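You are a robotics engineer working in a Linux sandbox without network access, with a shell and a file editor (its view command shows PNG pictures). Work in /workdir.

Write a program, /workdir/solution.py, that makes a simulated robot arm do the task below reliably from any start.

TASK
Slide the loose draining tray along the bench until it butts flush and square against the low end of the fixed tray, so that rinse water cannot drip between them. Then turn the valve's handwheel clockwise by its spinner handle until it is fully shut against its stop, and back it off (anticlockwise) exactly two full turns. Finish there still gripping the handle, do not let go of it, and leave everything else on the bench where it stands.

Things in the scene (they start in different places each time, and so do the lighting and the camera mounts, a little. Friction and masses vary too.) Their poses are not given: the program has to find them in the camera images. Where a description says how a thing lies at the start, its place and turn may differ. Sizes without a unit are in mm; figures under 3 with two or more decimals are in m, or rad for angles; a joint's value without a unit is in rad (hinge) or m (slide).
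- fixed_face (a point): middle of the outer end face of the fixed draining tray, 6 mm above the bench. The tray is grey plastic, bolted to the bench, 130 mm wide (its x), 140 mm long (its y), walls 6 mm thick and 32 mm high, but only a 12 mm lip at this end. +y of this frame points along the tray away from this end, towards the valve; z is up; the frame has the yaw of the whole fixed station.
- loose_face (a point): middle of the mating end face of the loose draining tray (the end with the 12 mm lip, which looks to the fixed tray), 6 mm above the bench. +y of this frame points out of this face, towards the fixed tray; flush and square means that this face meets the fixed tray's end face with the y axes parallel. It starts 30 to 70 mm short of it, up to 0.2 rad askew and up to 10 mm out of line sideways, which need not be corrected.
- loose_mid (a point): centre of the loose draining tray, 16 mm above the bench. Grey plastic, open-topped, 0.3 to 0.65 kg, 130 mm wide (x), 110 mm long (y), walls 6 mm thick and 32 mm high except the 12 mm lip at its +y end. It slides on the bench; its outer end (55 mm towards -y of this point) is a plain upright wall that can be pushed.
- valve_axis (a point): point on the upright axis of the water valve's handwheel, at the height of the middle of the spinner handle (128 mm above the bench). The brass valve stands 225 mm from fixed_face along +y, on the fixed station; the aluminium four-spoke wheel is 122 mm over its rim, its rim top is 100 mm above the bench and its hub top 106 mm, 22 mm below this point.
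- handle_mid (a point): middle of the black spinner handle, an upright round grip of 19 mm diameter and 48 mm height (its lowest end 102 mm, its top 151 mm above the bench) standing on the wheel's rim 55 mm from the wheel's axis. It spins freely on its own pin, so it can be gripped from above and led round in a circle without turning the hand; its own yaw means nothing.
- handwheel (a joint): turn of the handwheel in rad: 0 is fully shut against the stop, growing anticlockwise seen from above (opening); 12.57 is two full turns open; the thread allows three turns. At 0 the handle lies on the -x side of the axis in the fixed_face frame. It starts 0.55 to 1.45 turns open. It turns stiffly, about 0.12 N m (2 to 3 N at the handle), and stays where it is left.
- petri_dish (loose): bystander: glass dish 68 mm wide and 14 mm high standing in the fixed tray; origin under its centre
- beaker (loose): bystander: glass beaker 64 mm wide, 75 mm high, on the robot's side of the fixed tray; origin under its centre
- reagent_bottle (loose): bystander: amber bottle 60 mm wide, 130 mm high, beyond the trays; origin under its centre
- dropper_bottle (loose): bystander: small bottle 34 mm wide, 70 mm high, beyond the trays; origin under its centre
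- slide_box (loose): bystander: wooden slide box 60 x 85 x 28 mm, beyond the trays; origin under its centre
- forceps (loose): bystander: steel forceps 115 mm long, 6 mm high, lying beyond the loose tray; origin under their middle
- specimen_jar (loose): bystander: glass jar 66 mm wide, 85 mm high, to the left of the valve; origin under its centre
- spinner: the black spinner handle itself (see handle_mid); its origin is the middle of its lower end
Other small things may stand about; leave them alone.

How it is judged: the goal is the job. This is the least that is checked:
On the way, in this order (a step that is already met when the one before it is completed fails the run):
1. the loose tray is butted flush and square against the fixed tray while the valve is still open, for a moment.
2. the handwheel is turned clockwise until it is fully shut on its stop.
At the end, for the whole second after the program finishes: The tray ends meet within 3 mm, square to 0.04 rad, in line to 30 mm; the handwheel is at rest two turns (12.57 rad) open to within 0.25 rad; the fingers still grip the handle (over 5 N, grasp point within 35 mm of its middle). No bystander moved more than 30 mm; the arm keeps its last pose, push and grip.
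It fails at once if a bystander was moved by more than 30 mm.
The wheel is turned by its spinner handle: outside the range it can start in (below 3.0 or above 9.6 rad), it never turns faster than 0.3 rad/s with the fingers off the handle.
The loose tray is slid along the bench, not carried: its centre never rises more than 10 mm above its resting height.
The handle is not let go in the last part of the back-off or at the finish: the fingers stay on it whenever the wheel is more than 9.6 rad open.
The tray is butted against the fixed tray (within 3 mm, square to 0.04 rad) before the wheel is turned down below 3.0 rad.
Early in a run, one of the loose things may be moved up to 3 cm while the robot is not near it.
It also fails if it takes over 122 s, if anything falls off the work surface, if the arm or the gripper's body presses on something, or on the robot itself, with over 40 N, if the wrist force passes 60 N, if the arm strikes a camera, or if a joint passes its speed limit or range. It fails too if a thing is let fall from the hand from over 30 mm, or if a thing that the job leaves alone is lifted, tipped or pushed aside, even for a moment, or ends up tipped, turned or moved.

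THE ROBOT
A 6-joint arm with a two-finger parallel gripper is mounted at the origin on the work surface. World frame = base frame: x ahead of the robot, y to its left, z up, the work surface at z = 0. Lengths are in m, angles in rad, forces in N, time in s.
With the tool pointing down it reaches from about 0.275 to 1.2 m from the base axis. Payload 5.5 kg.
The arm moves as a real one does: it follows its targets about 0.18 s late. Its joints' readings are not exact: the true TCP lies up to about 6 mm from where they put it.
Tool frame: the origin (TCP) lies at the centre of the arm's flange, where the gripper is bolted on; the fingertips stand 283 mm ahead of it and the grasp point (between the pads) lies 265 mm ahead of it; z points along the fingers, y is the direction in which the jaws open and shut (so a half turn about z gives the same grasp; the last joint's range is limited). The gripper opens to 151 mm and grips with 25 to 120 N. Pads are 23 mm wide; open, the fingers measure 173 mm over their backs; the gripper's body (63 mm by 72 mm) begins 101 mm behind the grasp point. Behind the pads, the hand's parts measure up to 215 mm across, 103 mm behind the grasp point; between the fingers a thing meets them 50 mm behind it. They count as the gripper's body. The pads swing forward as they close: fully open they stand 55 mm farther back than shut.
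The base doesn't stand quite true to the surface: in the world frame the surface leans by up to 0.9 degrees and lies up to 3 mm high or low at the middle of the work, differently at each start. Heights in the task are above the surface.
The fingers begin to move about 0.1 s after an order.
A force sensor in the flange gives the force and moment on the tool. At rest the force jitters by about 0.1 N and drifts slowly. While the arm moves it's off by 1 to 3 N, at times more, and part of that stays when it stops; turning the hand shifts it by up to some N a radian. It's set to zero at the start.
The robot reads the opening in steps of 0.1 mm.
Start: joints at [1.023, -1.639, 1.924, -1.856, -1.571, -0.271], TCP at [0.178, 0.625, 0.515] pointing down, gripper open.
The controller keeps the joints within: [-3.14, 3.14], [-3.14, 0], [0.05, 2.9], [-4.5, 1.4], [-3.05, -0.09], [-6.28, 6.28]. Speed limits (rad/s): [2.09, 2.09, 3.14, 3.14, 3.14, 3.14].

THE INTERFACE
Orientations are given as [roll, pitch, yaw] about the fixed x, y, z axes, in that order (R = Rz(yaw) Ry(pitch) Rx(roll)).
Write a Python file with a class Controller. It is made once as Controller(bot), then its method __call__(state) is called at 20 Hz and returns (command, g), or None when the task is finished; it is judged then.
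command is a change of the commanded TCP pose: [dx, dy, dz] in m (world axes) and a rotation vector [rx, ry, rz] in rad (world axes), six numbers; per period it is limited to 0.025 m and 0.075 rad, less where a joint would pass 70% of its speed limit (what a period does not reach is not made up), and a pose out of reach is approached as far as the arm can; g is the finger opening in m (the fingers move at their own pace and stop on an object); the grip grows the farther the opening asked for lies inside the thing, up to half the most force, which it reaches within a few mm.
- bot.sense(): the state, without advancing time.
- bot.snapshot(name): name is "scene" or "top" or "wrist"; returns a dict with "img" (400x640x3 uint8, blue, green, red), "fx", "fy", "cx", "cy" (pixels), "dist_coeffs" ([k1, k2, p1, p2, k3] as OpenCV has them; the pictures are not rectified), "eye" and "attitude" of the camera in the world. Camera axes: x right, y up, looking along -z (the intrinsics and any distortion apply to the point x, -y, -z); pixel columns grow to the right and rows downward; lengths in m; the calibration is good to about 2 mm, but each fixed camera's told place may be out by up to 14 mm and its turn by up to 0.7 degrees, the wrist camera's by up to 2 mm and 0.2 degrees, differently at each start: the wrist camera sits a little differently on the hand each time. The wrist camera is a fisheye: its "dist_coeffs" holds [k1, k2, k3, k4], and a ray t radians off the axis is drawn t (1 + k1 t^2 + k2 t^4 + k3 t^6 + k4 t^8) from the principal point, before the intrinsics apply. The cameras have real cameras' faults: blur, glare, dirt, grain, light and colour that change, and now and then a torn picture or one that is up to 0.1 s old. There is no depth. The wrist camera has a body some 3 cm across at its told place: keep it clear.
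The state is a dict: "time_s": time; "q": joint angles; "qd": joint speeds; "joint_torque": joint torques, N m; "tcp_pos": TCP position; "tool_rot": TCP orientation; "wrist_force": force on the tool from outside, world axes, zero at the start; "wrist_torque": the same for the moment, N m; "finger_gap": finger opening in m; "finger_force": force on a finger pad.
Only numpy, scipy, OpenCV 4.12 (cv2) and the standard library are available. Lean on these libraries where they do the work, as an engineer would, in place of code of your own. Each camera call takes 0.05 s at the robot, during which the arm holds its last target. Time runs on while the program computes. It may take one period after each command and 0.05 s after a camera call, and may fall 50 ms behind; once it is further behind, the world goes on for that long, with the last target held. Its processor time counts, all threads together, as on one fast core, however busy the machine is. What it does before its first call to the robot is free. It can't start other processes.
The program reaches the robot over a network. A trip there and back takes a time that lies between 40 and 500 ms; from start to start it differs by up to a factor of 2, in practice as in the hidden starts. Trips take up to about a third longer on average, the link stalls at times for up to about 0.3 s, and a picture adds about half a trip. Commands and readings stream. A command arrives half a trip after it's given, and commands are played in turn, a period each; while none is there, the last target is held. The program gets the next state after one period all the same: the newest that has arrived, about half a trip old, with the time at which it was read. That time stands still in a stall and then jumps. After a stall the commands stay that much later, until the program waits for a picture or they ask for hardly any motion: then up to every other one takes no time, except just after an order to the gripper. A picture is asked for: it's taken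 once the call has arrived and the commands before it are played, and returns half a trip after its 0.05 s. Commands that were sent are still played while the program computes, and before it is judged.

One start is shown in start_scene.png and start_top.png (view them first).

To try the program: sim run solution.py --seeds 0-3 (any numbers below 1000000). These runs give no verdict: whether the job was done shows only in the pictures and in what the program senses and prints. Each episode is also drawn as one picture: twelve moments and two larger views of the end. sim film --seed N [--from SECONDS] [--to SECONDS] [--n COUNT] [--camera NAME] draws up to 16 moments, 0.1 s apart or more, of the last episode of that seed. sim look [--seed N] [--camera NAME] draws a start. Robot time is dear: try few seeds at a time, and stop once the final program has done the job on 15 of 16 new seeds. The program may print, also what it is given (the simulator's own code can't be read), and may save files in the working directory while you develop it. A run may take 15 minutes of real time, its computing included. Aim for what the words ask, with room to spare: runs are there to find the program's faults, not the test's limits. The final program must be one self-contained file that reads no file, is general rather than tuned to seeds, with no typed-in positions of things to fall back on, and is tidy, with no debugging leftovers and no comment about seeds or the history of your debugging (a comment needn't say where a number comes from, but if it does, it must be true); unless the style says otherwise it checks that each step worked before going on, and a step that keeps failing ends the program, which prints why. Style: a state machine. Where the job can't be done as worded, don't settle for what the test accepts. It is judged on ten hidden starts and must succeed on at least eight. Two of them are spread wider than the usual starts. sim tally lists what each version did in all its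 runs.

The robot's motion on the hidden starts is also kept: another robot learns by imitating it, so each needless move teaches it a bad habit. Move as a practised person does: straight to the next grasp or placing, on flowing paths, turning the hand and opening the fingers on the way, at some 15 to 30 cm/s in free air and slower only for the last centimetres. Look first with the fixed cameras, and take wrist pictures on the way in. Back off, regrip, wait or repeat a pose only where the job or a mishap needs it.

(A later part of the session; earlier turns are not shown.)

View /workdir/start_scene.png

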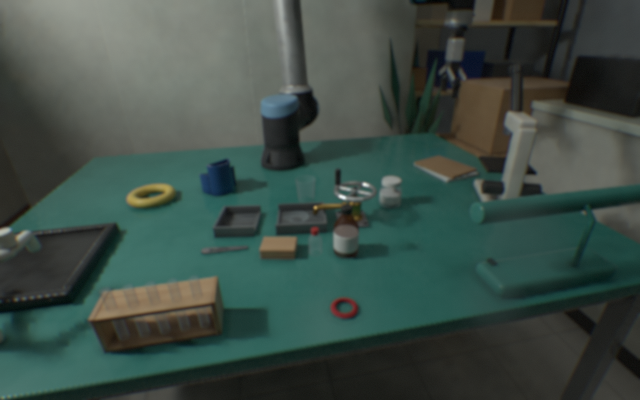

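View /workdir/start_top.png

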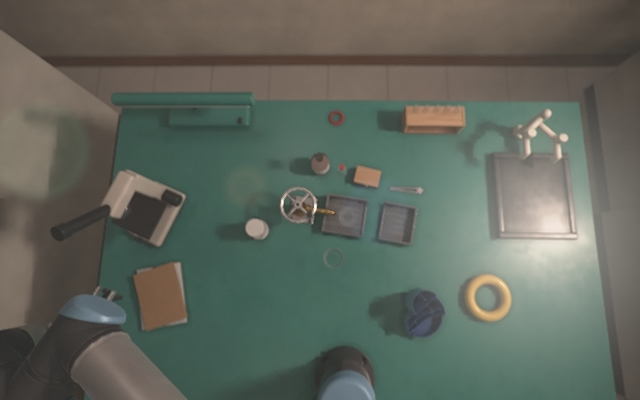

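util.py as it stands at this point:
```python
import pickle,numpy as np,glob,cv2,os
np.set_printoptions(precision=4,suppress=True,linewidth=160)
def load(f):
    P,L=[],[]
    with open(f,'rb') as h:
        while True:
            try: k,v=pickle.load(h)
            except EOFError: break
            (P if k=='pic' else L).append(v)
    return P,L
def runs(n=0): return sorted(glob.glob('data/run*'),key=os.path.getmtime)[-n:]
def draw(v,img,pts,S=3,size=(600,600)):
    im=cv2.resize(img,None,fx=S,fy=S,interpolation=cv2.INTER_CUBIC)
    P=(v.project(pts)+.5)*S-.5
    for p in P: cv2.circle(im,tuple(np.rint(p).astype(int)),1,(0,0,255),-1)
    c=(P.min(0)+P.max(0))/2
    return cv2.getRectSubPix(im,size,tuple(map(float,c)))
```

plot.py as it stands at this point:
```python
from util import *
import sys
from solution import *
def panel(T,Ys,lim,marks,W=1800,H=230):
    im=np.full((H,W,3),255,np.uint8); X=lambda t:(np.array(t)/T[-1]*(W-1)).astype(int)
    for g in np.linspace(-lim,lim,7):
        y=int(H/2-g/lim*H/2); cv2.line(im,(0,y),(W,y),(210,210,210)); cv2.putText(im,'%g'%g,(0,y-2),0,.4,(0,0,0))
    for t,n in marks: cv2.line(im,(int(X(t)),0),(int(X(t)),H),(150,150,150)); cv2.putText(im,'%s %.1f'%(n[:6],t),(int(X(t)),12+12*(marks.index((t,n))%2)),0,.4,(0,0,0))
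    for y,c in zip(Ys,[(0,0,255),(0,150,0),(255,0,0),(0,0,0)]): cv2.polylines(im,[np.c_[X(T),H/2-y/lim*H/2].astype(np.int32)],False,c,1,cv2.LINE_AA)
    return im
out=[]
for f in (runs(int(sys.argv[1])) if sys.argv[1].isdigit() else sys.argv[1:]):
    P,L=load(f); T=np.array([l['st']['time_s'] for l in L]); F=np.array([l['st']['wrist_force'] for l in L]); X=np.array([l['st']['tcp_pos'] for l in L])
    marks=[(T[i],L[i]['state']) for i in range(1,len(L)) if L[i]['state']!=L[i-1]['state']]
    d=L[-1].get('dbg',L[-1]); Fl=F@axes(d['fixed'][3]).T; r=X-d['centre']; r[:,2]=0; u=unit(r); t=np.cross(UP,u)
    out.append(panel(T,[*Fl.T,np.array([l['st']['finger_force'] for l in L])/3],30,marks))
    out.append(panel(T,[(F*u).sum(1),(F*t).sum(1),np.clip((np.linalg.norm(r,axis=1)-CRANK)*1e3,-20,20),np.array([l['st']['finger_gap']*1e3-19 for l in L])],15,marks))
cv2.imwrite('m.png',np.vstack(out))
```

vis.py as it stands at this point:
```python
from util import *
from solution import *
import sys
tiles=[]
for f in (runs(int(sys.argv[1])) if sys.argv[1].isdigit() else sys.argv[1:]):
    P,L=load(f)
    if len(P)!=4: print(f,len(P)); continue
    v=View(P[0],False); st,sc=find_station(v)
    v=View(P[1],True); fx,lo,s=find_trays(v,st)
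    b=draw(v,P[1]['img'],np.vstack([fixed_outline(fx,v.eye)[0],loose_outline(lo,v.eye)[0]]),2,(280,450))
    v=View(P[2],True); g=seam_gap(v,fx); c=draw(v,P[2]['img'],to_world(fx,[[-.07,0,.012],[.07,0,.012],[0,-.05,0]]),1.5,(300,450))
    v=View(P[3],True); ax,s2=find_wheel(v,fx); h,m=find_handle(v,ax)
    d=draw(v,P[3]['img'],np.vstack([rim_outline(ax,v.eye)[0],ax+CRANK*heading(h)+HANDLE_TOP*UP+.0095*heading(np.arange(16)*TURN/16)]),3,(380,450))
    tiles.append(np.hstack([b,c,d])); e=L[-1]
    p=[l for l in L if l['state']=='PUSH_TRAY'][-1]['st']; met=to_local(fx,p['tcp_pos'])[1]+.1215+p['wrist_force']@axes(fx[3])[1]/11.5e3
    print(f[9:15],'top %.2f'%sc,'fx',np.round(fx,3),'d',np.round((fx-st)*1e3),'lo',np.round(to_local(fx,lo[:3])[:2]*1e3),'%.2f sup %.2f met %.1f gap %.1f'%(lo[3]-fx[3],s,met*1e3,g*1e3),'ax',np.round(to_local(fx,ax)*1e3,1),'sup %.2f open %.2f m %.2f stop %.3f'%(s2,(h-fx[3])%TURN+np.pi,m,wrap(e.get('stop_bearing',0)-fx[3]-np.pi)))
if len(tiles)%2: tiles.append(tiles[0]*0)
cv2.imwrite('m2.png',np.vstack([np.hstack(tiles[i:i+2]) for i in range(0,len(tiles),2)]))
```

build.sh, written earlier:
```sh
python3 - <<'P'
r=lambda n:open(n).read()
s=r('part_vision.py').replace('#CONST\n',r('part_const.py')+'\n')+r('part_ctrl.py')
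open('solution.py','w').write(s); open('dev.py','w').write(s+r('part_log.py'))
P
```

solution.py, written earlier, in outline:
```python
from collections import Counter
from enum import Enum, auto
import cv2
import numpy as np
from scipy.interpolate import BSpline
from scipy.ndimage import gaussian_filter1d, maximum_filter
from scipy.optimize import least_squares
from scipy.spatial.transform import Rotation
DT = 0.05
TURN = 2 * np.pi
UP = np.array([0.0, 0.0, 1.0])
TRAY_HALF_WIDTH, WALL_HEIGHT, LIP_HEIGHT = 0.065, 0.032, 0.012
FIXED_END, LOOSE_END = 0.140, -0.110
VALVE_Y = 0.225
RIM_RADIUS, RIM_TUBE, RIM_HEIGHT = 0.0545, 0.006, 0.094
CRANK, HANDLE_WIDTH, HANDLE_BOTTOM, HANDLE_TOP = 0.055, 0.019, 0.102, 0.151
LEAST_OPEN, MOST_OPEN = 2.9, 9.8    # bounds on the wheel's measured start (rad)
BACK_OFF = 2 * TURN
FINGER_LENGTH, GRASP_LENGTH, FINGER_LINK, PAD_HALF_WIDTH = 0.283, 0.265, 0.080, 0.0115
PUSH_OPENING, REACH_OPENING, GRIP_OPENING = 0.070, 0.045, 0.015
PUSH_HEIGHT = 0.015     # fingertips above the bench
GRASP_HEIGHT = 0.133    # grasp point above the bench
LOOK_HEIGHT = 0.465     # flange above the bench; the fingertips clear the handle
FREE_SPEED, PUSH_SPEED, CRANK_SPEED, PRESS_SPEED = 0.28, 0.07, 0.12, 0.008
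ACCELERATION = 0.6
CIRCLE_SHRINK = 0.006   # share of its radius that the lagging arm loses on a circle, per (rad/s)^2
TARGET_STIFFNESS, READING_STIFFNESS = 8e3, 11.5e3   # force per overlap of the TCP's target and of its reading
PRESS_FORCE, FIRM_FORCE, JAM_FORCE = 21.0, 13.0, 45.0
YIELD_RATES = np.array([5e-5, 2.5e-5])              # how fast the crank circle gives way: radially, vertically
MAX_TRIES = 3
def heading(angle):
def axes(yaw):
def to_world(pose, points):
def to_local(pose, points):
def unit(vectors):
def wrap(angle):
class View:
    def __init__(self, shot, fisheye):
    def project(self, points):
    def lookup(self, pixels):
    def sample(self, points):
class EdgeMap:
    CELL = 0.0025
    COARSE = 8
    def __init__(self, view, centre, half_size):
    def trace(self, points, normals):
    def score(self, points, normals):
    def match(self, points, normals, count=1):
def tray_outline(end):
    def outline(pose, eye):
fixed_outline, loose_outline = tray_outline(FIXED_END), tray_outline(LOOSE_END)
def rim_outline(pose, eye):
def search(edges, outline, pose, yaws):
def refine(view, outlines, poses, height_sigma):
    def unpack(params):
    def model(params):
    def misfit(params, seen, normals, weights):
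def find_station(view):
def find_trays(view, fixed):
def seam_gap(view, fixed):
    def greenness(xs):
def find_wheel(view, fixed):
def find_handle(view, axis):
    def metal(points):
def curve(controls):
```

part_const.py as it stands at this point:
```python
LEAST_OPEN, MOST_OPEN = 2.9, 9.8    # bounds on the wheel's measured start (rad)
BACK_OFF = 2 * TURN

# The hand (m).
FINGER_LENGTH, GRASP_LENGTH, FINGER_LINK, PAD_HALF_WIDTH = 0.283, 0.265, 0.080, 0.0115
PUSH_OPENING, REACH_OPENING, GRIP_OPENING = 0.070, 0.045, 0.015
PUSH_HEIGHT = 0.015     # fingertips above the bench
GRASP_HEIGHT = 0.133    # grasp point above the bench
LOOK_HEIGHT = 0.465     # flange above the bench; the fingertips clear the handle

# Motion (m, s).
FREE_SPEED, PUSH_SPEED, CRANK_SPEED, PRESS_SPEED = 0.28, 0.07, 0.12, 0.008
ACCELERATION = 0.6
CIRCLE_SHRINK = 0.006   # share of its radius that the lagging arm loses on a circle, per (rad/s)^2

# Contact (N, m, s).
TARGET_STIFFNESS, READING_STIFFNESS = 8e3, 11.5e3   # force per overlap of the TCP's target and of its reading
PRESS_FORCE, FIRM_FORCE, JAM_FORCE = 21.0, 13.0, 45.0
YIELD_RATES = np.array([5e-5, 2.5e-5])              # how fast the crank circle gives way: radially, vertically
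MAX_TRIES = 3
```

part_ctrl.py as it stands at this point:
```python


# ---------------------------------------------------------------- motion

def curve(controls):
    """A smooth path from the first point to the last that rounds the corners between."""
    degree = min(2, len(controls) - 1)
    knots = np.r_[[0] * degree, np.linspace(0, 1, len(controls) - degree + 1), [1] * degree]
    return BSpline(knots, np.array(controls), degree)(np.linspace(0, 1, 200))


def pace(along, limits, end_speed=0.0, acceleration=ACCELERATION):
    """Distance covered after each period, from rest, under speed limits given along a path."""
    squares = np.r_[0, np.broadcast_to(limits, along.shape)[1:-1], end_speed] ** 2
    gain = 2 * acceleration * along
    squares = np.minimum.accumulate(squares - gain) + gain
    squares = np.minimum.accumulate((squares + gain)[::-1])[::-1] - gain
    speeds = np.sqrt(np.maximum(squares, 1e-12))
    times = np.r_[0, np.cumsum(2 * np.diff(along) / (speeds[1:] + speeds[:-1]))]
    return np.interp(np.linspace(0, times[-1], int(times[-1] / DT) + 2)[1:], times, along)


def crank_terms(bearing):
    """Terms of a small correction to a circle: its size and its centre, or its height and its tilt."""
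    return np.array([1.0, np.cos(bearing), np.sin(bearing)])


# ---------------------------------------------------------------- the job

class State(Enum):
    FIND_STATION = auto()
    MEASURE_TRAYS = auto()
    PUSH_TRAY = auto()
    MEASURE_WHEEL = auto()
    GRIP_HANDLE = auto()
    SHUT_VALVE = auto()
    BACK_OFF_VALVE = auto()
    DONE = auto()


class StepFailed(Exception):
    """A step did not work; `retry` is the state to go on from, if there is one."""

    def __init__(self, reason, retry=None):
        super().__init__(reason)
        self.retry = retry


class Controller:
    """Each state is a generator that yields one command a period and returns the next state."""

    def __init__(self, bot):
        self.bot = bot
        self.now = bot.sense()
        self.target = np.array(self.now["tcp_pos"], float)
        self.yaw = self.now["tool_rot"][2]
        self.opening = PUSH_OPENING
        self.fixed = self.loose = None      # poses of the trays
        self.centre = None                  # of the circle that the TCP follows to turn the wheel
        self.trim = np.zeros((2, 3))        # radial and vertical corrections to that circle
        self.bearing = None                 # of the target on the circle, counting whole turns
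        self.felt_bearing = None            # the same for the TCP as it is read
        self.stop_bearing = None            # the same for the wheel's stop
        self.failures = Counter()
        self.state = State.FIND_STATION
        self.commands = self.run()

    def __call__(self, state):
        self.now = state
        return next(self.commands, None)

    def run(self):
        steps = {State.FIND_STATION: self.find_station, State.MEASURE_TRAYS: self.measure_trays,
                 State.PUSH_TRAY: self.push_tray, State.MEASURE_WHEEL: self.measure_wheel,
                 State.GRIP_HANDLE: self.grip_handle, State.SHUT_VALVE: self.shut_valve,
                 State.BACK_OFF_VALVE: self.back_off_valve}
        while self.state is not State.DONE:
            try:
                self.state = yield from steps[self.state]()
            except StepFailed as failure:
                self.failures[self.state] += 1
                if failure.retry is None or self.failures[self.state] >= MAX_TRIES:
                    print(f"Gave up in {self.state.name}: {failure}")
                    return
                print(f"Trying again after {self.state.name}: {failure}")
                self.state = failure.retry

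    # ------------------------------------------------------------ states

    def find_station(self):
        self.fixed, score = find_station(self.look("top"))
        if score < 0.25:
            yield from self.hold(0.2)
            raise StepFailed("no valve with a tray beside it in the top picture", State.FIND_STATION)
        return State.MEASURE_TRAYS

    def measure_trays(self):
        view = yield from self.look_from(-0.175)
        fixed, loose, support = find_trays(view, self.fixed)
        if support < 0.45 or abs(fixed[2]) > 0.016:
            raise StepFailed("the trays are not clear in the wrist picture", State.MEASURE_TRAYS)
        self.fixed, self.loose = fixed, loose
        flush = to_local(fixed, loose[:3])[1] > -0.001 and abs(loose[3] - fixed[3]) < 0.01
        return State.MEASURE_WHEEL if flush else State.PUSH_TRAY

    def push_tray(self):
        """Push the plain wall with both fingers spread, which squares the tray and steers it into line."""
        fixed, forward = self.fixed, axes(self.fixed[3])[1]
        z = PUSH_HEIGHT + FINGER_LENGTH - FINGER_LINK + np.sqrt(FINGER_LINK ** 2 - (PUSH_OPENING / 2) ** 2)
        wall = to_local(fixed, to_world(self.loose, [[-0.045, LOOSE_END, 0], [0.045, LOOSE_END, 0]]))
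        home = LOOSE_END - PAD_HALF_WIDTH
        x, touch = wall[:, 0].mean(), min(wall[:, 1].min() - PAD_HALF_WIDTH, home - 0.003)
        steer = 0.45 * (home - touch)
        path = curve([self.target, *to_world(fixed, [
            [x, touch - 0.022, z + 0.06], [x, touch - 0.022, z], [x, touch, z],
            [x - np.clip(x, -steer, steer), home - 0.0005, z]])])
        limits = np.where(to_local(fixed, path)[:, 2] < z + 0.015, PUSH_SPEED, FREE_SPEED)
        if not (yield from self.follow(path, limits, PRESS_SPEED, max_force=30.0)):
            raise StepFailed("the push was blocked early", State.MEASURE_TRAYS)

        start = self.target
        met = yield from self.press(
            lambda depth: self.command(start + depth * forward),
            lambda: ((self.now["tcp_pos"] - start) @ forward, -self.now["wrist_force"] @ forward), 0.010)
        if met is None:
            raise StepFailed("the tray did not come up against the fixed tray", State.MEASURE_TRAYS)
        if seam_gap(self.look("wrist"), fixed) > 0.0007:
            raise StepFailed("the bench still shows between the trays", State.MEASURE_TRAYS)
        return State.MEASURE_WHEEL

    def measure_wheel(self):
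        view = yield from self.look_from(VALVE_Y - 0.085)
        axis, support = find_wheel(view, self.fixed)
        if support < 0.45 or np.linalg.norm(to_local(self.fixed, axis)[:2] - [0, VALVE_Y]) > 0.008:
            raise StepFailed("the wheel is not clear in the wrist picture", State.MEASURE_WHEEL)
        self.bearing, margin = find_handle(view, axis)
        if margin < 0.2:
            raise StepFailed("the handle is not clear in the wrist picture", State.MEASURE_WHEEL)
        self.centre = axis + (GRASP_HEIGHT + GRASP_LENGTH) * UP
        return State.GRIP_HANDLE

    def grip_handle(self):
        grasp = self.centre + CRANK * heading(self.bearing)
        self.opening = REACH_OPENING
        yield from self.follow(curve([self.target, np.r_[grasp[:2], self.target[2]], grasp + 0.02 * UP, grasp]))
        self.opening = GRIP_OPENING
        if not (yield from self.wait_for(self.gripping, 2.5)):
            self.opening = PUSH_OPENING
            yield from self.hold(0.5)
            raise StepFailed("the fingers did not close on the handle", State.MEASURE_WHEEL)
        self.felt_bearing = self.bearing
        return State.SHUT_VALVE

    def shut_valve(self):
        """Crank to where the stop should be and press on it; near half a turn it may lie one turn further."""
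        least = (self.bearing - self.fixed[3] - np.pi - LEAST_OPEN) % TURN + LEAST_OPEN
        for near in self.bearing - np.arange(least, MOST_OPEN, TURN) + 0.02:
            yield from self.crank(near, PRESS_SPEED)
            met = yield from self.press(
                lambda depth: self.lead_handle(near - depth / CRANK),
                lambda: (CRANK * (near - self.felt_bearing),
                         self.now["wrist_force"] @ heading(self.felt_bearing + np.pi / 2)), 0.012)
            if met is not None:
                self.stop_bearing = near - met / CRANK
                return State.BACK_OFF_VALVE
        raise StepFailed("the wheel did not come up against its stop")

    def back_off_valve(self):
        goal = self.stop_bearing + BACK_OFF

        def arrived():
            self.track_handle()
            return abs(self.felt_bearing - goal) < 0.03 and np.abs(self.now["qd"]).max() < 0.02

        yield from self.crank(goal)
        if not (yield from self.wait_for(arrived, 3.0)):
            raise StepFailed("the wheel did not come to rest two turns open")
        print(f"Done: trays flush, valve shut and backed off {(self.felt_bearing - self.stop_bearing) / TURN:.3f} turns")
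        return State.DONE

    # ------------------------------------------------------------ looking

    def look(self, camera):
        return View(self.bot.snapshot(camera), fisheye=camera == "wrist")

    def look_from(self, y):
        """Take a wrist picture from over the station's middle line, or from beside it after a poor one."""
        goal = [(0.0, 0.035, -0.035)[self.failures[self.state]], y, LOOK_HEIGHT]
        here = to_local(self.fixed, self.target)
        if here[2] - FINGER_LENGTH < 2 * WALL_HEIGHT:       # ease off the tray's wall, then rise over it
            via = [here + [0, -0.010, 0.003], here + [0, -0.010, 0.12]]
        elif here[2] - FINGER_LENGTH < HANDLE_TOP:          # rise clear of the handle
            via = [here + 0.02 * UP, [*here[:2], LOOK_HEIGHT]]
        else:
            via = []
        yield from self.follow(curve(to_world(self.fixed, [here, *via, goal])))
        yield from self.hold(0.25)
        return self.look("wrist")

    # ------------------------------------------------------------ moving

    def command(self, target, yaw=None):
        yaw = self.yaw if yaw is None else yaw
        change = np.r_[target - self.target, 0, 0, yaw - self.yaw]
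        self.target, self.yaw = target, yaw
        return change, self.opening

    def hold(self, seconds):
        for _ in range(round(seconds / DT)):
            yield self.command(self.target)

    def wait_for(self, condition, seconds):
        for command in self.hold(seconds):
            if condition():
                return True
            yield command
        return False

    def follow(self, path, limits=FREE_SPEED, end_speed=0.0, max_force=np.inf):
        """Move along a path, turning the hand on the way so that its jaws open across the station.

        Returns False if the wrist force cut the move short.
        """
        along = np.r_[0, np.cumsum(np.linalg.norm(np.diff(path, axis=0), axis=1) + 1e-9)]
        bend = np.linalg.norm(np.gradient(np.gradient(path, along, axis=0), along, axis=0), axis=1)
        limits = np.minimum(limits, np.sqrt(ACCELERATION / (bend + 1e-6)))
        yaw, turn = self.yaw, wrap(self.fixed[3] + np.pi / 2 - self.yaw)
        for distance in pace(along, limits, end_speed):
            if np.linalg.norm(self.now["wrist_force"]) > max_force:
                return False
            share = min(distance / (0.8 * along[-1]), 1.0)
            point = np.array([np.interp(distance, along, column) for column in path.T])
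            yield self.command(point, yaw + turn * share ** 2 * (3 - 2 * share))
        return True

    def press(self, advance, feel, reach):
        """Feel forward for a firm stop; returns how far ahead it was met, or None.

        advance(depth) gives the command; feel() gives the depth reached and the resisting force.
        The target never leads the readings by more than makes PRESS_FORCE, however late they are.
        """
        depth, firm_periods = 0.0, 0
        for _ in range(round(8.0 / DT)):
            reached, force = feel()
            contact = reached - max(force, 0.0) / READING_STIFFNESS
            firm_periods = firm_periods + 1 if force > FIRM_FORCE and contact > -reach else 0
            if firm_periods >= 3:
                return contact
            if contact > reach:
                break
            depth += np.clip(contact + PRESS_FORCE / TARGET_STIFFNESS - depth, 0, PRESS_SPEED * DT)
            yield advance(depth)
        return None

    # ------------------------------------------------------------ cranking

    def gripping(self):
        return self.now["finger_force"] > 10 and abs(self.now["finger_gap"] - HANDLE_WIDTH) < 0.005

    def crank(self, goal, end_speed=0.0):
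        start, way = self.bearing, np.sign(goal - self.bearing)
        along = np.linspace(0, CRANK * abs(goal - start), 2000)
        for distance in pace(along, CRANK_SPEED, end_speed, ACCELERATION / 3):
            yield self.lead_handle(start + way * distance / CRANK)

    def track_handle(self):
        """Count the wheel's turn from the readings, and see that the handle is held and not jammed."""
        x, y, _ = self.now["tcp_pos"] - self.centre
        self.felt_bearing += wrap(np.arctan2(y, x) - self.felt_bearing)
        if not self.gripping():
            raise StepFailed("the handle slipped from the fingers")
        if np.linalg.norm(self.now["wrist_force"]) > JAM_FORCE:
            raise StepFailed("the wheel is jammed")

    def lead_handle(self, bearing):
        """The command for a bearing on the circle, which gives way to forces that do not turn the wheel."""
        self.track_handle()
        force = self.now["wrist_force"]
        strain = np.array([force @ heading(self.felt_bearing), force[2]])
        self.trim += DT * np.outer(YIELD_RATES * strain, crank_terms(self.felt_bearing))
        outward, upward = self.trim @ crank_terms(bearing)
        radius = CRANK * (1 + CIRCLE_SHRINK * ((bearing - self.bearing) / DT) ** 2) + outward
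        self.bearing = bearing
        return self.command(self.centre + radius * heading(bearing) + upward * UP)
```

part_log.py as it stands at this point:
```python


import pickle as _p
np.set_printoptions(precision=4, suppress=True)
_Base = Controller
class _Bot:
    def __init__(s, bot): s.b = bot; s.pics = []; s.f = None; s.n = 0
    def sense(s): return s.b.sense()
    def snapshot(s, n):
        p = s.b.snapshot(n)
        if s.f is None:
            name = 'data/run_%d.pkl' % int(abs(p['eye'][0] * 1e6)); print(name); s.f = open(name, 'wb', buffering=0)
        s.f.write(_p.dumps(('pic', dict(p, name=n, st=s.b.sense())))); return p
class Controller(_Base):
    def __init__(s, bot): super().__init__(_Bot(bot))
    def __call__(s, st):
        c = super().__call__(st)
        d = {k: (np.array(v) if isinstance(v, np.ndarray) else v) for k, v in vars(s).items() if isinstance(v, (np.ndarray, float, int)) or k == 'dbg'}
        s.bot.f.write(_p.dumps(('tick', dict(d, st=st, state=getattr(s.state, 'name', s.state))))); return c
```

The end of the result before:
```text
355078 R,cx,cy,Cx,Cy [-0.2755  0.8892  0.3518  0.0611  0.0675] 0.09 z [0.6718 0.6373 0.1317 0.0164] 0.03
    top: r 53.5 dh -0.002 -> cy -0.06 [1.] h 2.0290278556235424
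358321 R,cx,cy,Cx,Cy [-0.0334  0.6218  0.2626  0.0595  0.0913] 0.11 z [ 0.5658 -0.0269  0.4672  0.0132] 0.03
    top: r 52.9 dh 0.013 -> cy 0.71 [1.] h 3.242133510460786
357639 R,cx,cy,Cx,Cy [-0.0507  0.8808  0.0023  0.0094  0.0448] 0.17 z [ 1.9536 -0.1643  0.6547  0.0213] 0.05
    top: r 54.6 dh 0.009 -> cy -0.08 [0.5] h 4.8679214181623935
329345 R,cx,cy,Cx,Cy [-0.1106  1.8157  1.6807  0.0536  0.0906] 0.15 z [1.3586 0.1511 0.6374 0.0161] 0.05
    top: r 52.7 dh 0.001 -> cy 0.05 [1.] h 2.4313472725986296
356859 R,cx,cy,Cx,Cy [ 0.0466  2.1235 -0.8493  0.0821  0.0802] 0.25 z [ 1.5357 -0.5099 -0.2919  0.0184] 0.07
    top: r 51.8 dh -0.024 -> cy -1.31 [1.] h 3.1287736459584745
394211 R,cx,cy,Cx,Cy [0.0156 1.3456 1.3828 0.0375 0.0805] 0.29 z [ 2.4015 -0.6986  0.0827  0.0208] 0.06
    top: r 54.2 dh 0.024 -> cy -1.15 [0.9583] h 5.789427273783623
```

```bash
cd /workdir; cat > t4.py <<'E'
from util import *
from solution import *
T=[]
for f in runs():
    P,L=load(f); pic=P[1]; v=View(pic,True); st=pic['st']; yaw=st['tool_rot'][2]-np.pi/2; g=st['finger_gap']
    tgt=[l for l in L if l['state'] in('a','MEASURE_TRAYS')][-1]['target']
    hand=np.r_[tgt,yaw]; tip=FINGER_LENGTH - FINGER_LINK + np.sqrt(FINGER_LINK ** 2 - (g / 2) ** 2)
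    steps=np.arange(-.006,.006,.0001); out=[];pts=[]
    for side in(-1,1):
        x,z=np.meshgrid(side*(g/2+steps),np.linspace(.003,.02,12)-tip); W=to_world(hand,np.dstack([x,x*0-.0115,z])); pts.append(W[:,60])
        gr,br=v.sample(W); e=-gaussian_filter1d(np.exp(br).mean(0),6,order=1,mode='nearest'); out.append(side*steps[e.argmax()]*1e3)
    print(f[9:15],np.array(out),-np.mean(out),(st['tcp_pos']-tgt)*1e3,to_local(hand,v.eye)*1e3)
    T.append(draw(v,pic['img'],np.vstack(pts),6,(900,400)))
cv2.imwrite('m.png',np.vstack([np.hstack(T[i:i+2]) for i in range(0,len(T)-1,2)]))
E
python3 t4.py
```

View /workdir/m.png

```text
355078 [-3.2 -1.3] 2.250000000000006 [-0.051   0.1817  0.0042] [ 15.1407  99.8435 -60.1074]
358321 [-2.7 -1.5] 2.100000000000006 [-0.1023  0.3293  0.033 ] [ 14.6666  99.6372 -60.061 ]
357639 [-3.2  0.2] 1.500000000000004 [-0.2155  0.4643 -0.0195] [ 14.6599  99.6465 -60.1359]
329345 [-5.  -2.3] 3.6500000000000092 [-0.2055  0.7007  0.04  ] [ 14.3321 100.9989 -60.0199]
356859 [-3.2 -1.3] 2.250000000000006 [-0.0745  0.2554  0.0343] [ 15.077   99.013  -60.0985]
394211 [-4.5 -1.2] 2.850000000000007 [-0.2383  0.7072  0.0212] [ 14.3465 101.0558 -59.9915]
```

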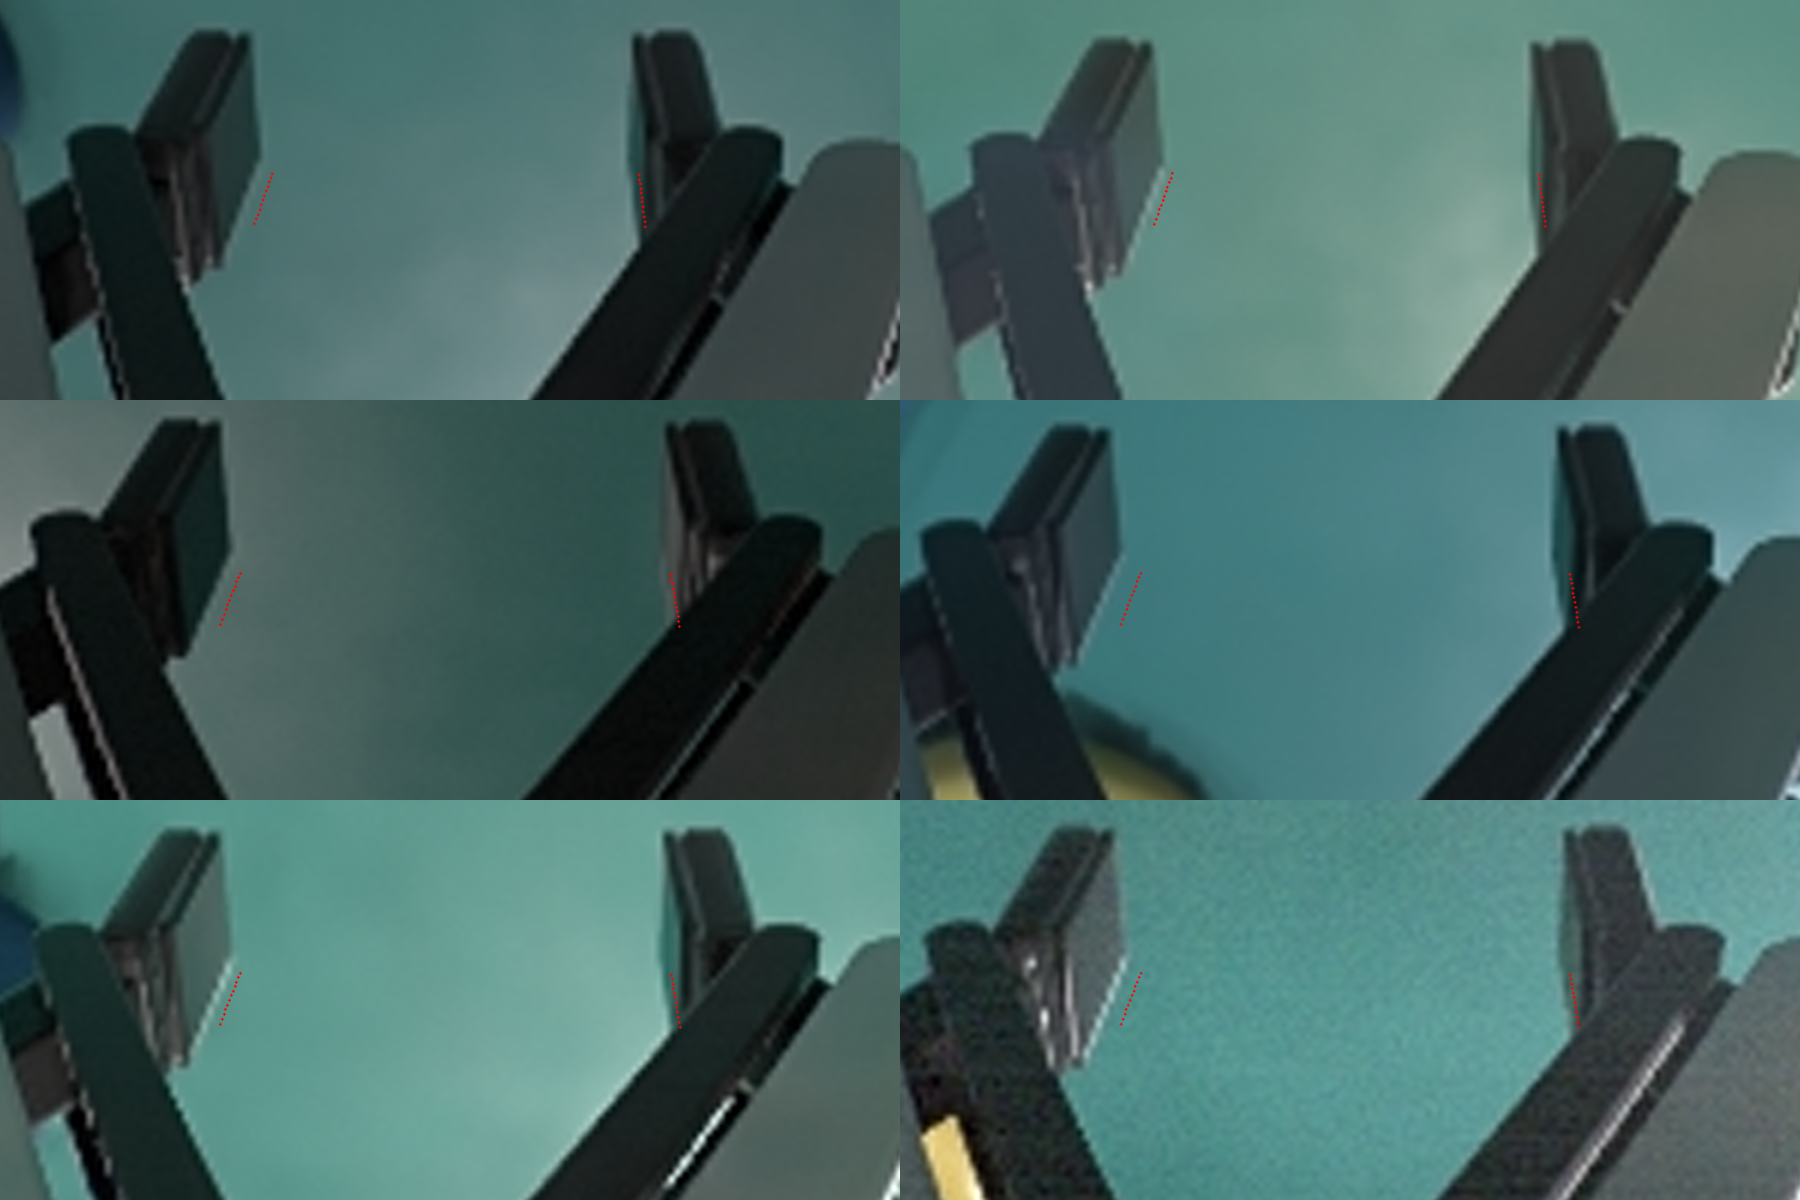

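```bash
cd /workdir; sed -i 's/side\*(g\/2+steps),np.linspace(.003,.02,12)/side*(g\/2+.013+steps),np.linspace(.004,.016,12)/; s/x\*0-.0115/x*0+.0115/; s/e=-gauss/e=gauss/; s/-.006,.006,.0001/-.008,.008,.0001/; s/W\[:,60\]/W[:,80]/; s/hand=np.r_\[tgt,yaw\]/hand=np.r_[st["tcp_pos"],yaw]/' t4.py; python3 t4.py; sed 's/pic=P\[1\]/pic=P[3 if len(P)==4 else 4]/' t4.py > t5.py; python3 t5.py
```

```text
355078 [ 0.4 -4. ] 1.799999999999989 [-0.051   0.1817  0.0042] [ 15.1917  99.6619 -60.1116]
358321 [ 1.9 -4.6] 1.349999999999992 [-0.1023  0.3293  0.033 ] [ 14.8383  99.3382 -60.094 ]
357639 [ 0.2 -3.6] 1.6999999999999897 [-0.2155  0.4643 -0.0195] [ 14.9295  99.2113 -60.1164]
329345 [-0.7 -4.9] 2.799999999999983 [-0.2055  0.7007  0.04  ] [ 14.6467 100.3399 -60.0599]
356859 [ 1.4 -4.3] 1.4499999999999913 [-0.0745  0.2554  0.0343] [ 15.2101  98.7826 -60.1328]
394211 [ 0.2 -4.2] 1.999999999999988 [-0.2383  0.7072  0.0212] [ 14.6543 100.3759 -60.0127]
355078 [ 3.7 -3.1] -0.29999999999999827 [ -0.5607 312.0489  -1.6251] [ 15.5523  95.4201 -60.2237]
358321 [ 4.  -3.4] -0.29999999999999805 [ 52.5115 291.8939   0.2003] [ 15.6468  97.0979 -60.2113]
357639 [3.7 3.5] -3.5999999999999783 [ 39.815  321.3594  -0.3728] [ 15.7257  95.5668 -60.6847]
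329345 [ 3.  -5.2] 1.0999999999999934 [ 50.0374 317.1356   1.1273] [ 15.6869  96.6535 -60.4958]
356859 [ 3.3 -4.5] 0.5999999999999963 [ 83.0828 309.1378   4.0302] [ 15.6777  96.7562 -60.4607]
394211 [ 4.6 -4.8] 0.0999999999999992 [ 35.4306 320.6388   6.6784] [ 15.7193  95.474  -60.704 ]
```

```bash
cd /workdir; python3 - <<'E'
s=open('part_const.py').read()
s=s.replace("0.070, 0.045, 0.015\n","0.070, 0.050, 0.0165\nJAW_OFFSET = 0.0012     # the wrist camera sees things this much too far left of the jaws' middle\n")
a=s.index('TARGET_STIFFNESS'); b=s.index('MAX_TRIES')
s=s[:a]+'''STIFFNESS = 8e3                             # level force per overlap of the target with a firm thing
FLEX = np.array([6.0e-5, 8.5e-5, 1.7e-5])   # give per force that the TCP's reading misses, station axes
PRESS_FORCE, FIRM_FORCE, JAM_FORCE = 21.0, 13.0, 50.0

'''+s[b:]
open('part_const.py','w').write(s)
s=open('part_ctrl.py').read()
a=s.index('def crank_terms'); b=s.index('# ---------------------------------------------------------------- the job')
s=s[:a]+'''class Circle:
    """The circle that the TCP follows to turn the wheel, refined by a Kalman filter as it is felt."""

    def __init__(self, centre):
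        self.params = np.r_[centre, 0.0, 0.0]       # centre; rise of the circle's +x and +y sides
        self.covariance = np.diag([1.5e-3, 1.5e-3, 1.5e-3, 0.6e-3, 0.6e-3]) ** 2

    def point(self, bearing, radius=CRANK):
        outward = heading(bearing)
        return self.params[:3] + radius * outward + (self.params[3:] @ outward[:2]) * UP

    def bearing(self, point):
        return np.arctan2(point[1] - self.params[1], point[0] - self.params[0])

    def update(self, point):
        """Take in a point that lies on the true circle."""
        bearing = self.bearing(point)
        c, s, _ = heading(bearing)
        rows = np.array([[c, s, 0, 0, 0], [0, 0, 1, c, s]])
        self.covariance += np.eye(5) * 2e-5 ** 2
        gain = self.covariance @ rows.T @ np.linalg.inv(rows @ self.covariance @ rows.T + np.eye(2) * 6e-4 ** 2)
        self.params = self.params + gain @ rows[:, :3] @ (point - self.point(bearing))
        self.covariance -= gain @ rows @ self.covariance


'''+s[b:]
def rep(a,b):
    global s
    assert a in s,a
    s=s.replace(a,b)
rep('''        self.centre = None                  # of the circle that the TCP follows to turn the wheel
        self.trim = np.zeros((2, 3))        # radial and vertical corrections to that circle
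''','''        self.circle = None
''')
rep("self.centre = axis + (GRASP_HEIGHT + GRASP_LENGTH) * UP","self.circle = Circle(axis + np.array([JAW_OFFSET, 0, GRASP_HEIGHT + GRASP_LENGTH]) @ axes(self.fixed[3]))")
rep("grasp = self.centre + CRANK * heading(self.bearing)","grasp = self.circle.point(self.bearing)")
rep("        self.opening = GRIP_OPENING\n","        yield from self.hold(0.15)      # the arm trails its target\n        self.opening = GRIP_OPENING\n")
rep("max(force, 0.0) / READING_STIFFNESS","max(force, 0.0) * FLEX[1]")
rep("TARGET_STIFFNESS","STIFFNESS")
rep("self.hold(0.25)","self.hold(0.3)")
rep("self.look_from(-0.175)","self.look_from(-0.150)")
rep('''        for distance in pace(along, CRANK_SPEED, end_speed, ACCELERATION / 3):''','''        limits = np.interp(along, [0, CRANK * np.pi], [first_speed, CRANK_SPEED])
        for distance in pace(along, limits, end_speed, ACCELERATION / 3):''')
rep('''    def crank(self, goal, end_speed=0.0):
''','''    def crank(self, goal, first_speed=CRANK_SPEED, end_speed=0.0):
        """Lead the handle round to a bearing, gathering speed over the first half turn."""
''')
rep("self.crank(near, PRESS_SPEED)","self.crank(near, CRANK_SPEED / 2.5, PRESS_SPEED)")
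rep('''        x, y, _ = self.now["tcp_pos"] - self.centre
        self.felt_bearing += wrap(np.arctan2(y, x) - self.felt_bearing)''','''        self.felt_bearing += wrap(self.circle.bearing(self.now["tcp_pos"]) - self.felt_bearing)''')
a=s.index('        force = self.now["wrist_force"]\n        strain')
s=s[:a]+'''        frame = axes(self.fixed[3])
        self.circle.update(self.now["tcp_pos"] + (FLEX * (frame @ self.now["wrist_force"])) @ frame)
        radius = CRANK * (1 + CIRCLE_SHRINK * ((bearing - self.bearing) / DT) ** 2)
        self.bearing = bearing
        return self.command(self.circle.point(bearing, radius))
'''
open('part_ctrl.py','w').write(s)
s=open('part_log.py').read()
rep("        s.bot.f.write(_p.dumps(('tick'","        if s.circle: d['centre'] = s.circle.params[:3].copy()\n        s.bot.f.write(_p.dumps(('tick'")
open('part_log.py','w').write(s)
E
sh build.sh; sim run dev.py --seeds 6-9; python3 plot.py 4; python3 vis.py 4
```

View /workdir/m.png

View /workdir/m2.png

```text
seed 6: ran (28.85 s, 0.19 s of it while the program computed)
  peaks (forces smoothed over 0.04 s; joint_speed as a share of its limit): {'wrist_N': 21.18, 'joint_speed': 0.38}
  printed:
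    data/run_394211.pkl
    Done: trays flush, valve shut and backed off 1.999 turns
seed 7: ran (27.13 s, 0.18 s of it while the program computed)
  peaks (forces smoothed over 0.04 s; joint_speed as a share of its limit): {'wrist_N': 21.09, 'joint_speed': 0.4}
  printed:
    data/run_329345.pkl
    Done: trays flush, valve shut and backed off 1.998 turns
seed 8: ran (26.93 s, 0.18 s of it while the program computed)
  peaks (forces smoothed over 0.04 s; joint_speed as a share of its limit): {'wrist_N': 23.12, 'joint_speed': 0.36}
  printed:
    data/run_385622.pkl
    Done: trays flush, valve shut and backed off 1.998 turns
seed 9: ran (26.39 s, 0.18 s of it while the program computed)
  peaks (forces smoothed over 0.04 s; joint_speed as a share of its limit): {'wrist_N': 21.28, 'joint_speed': 0.34}
  printed:
    data/run_375397.pkl
    Done: trays flush, valve shut and backed off 1.998 turns
seed 6 drawn, picture: /workdir/pics/film_12_6.png
seed 7 drawn, picture: /workdir/pics/film_12_7.png
seed 8 drawn, picture: /workdir/pics/film_12_8.png
seed 9 drawn, picture: /workdir/pics/film_12_9.png
4 run
329345 top 0.77 fx [ 0.459 -0.062  0.001 -0.11 ] d [ 7.  6.  1. 50.] lo [-10. -34.] 0.13 sup 0.75 met 0.4 gap 0.0 ax [  0.8 224.7  -1. ] sup 0.81 open 5.57 m 0.96 stop -0.003
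375397 top 0.76 fx [ 0.517 -0.09   0.004  0.133] d [-9. -2.  4. 33.] lo [ -5. -33.] 0.17 sup 0.75 met -0.2 gap 0.0 ax [  1.2 225.7  -6.3] sup 0.82 open 4.21 m 1.28 stop -0.005
385622 top 0.75 fx [0.426 0.11  0.004 0.135] d [ 7. 10.  4. 75.] lo [ 10. -53.] -0.05 sup 0.75 met 0.9 gap 0.0 ax [  0.2 225.5  -5.3] sup 0.80 open 6.08 m 1.05 stop 0.002
394211 top 0.73 fx [ 0.508 -0.101  0.006 -0.045] d [12.  8.  6. 55.] lo [ 14. -43.] -0.07 sup 0.75 met 0.3 gap 0.0 ax [  1.6 225.3  -4.9] sup 0.86 open 8.93 m 0.90 stop -0.006
```

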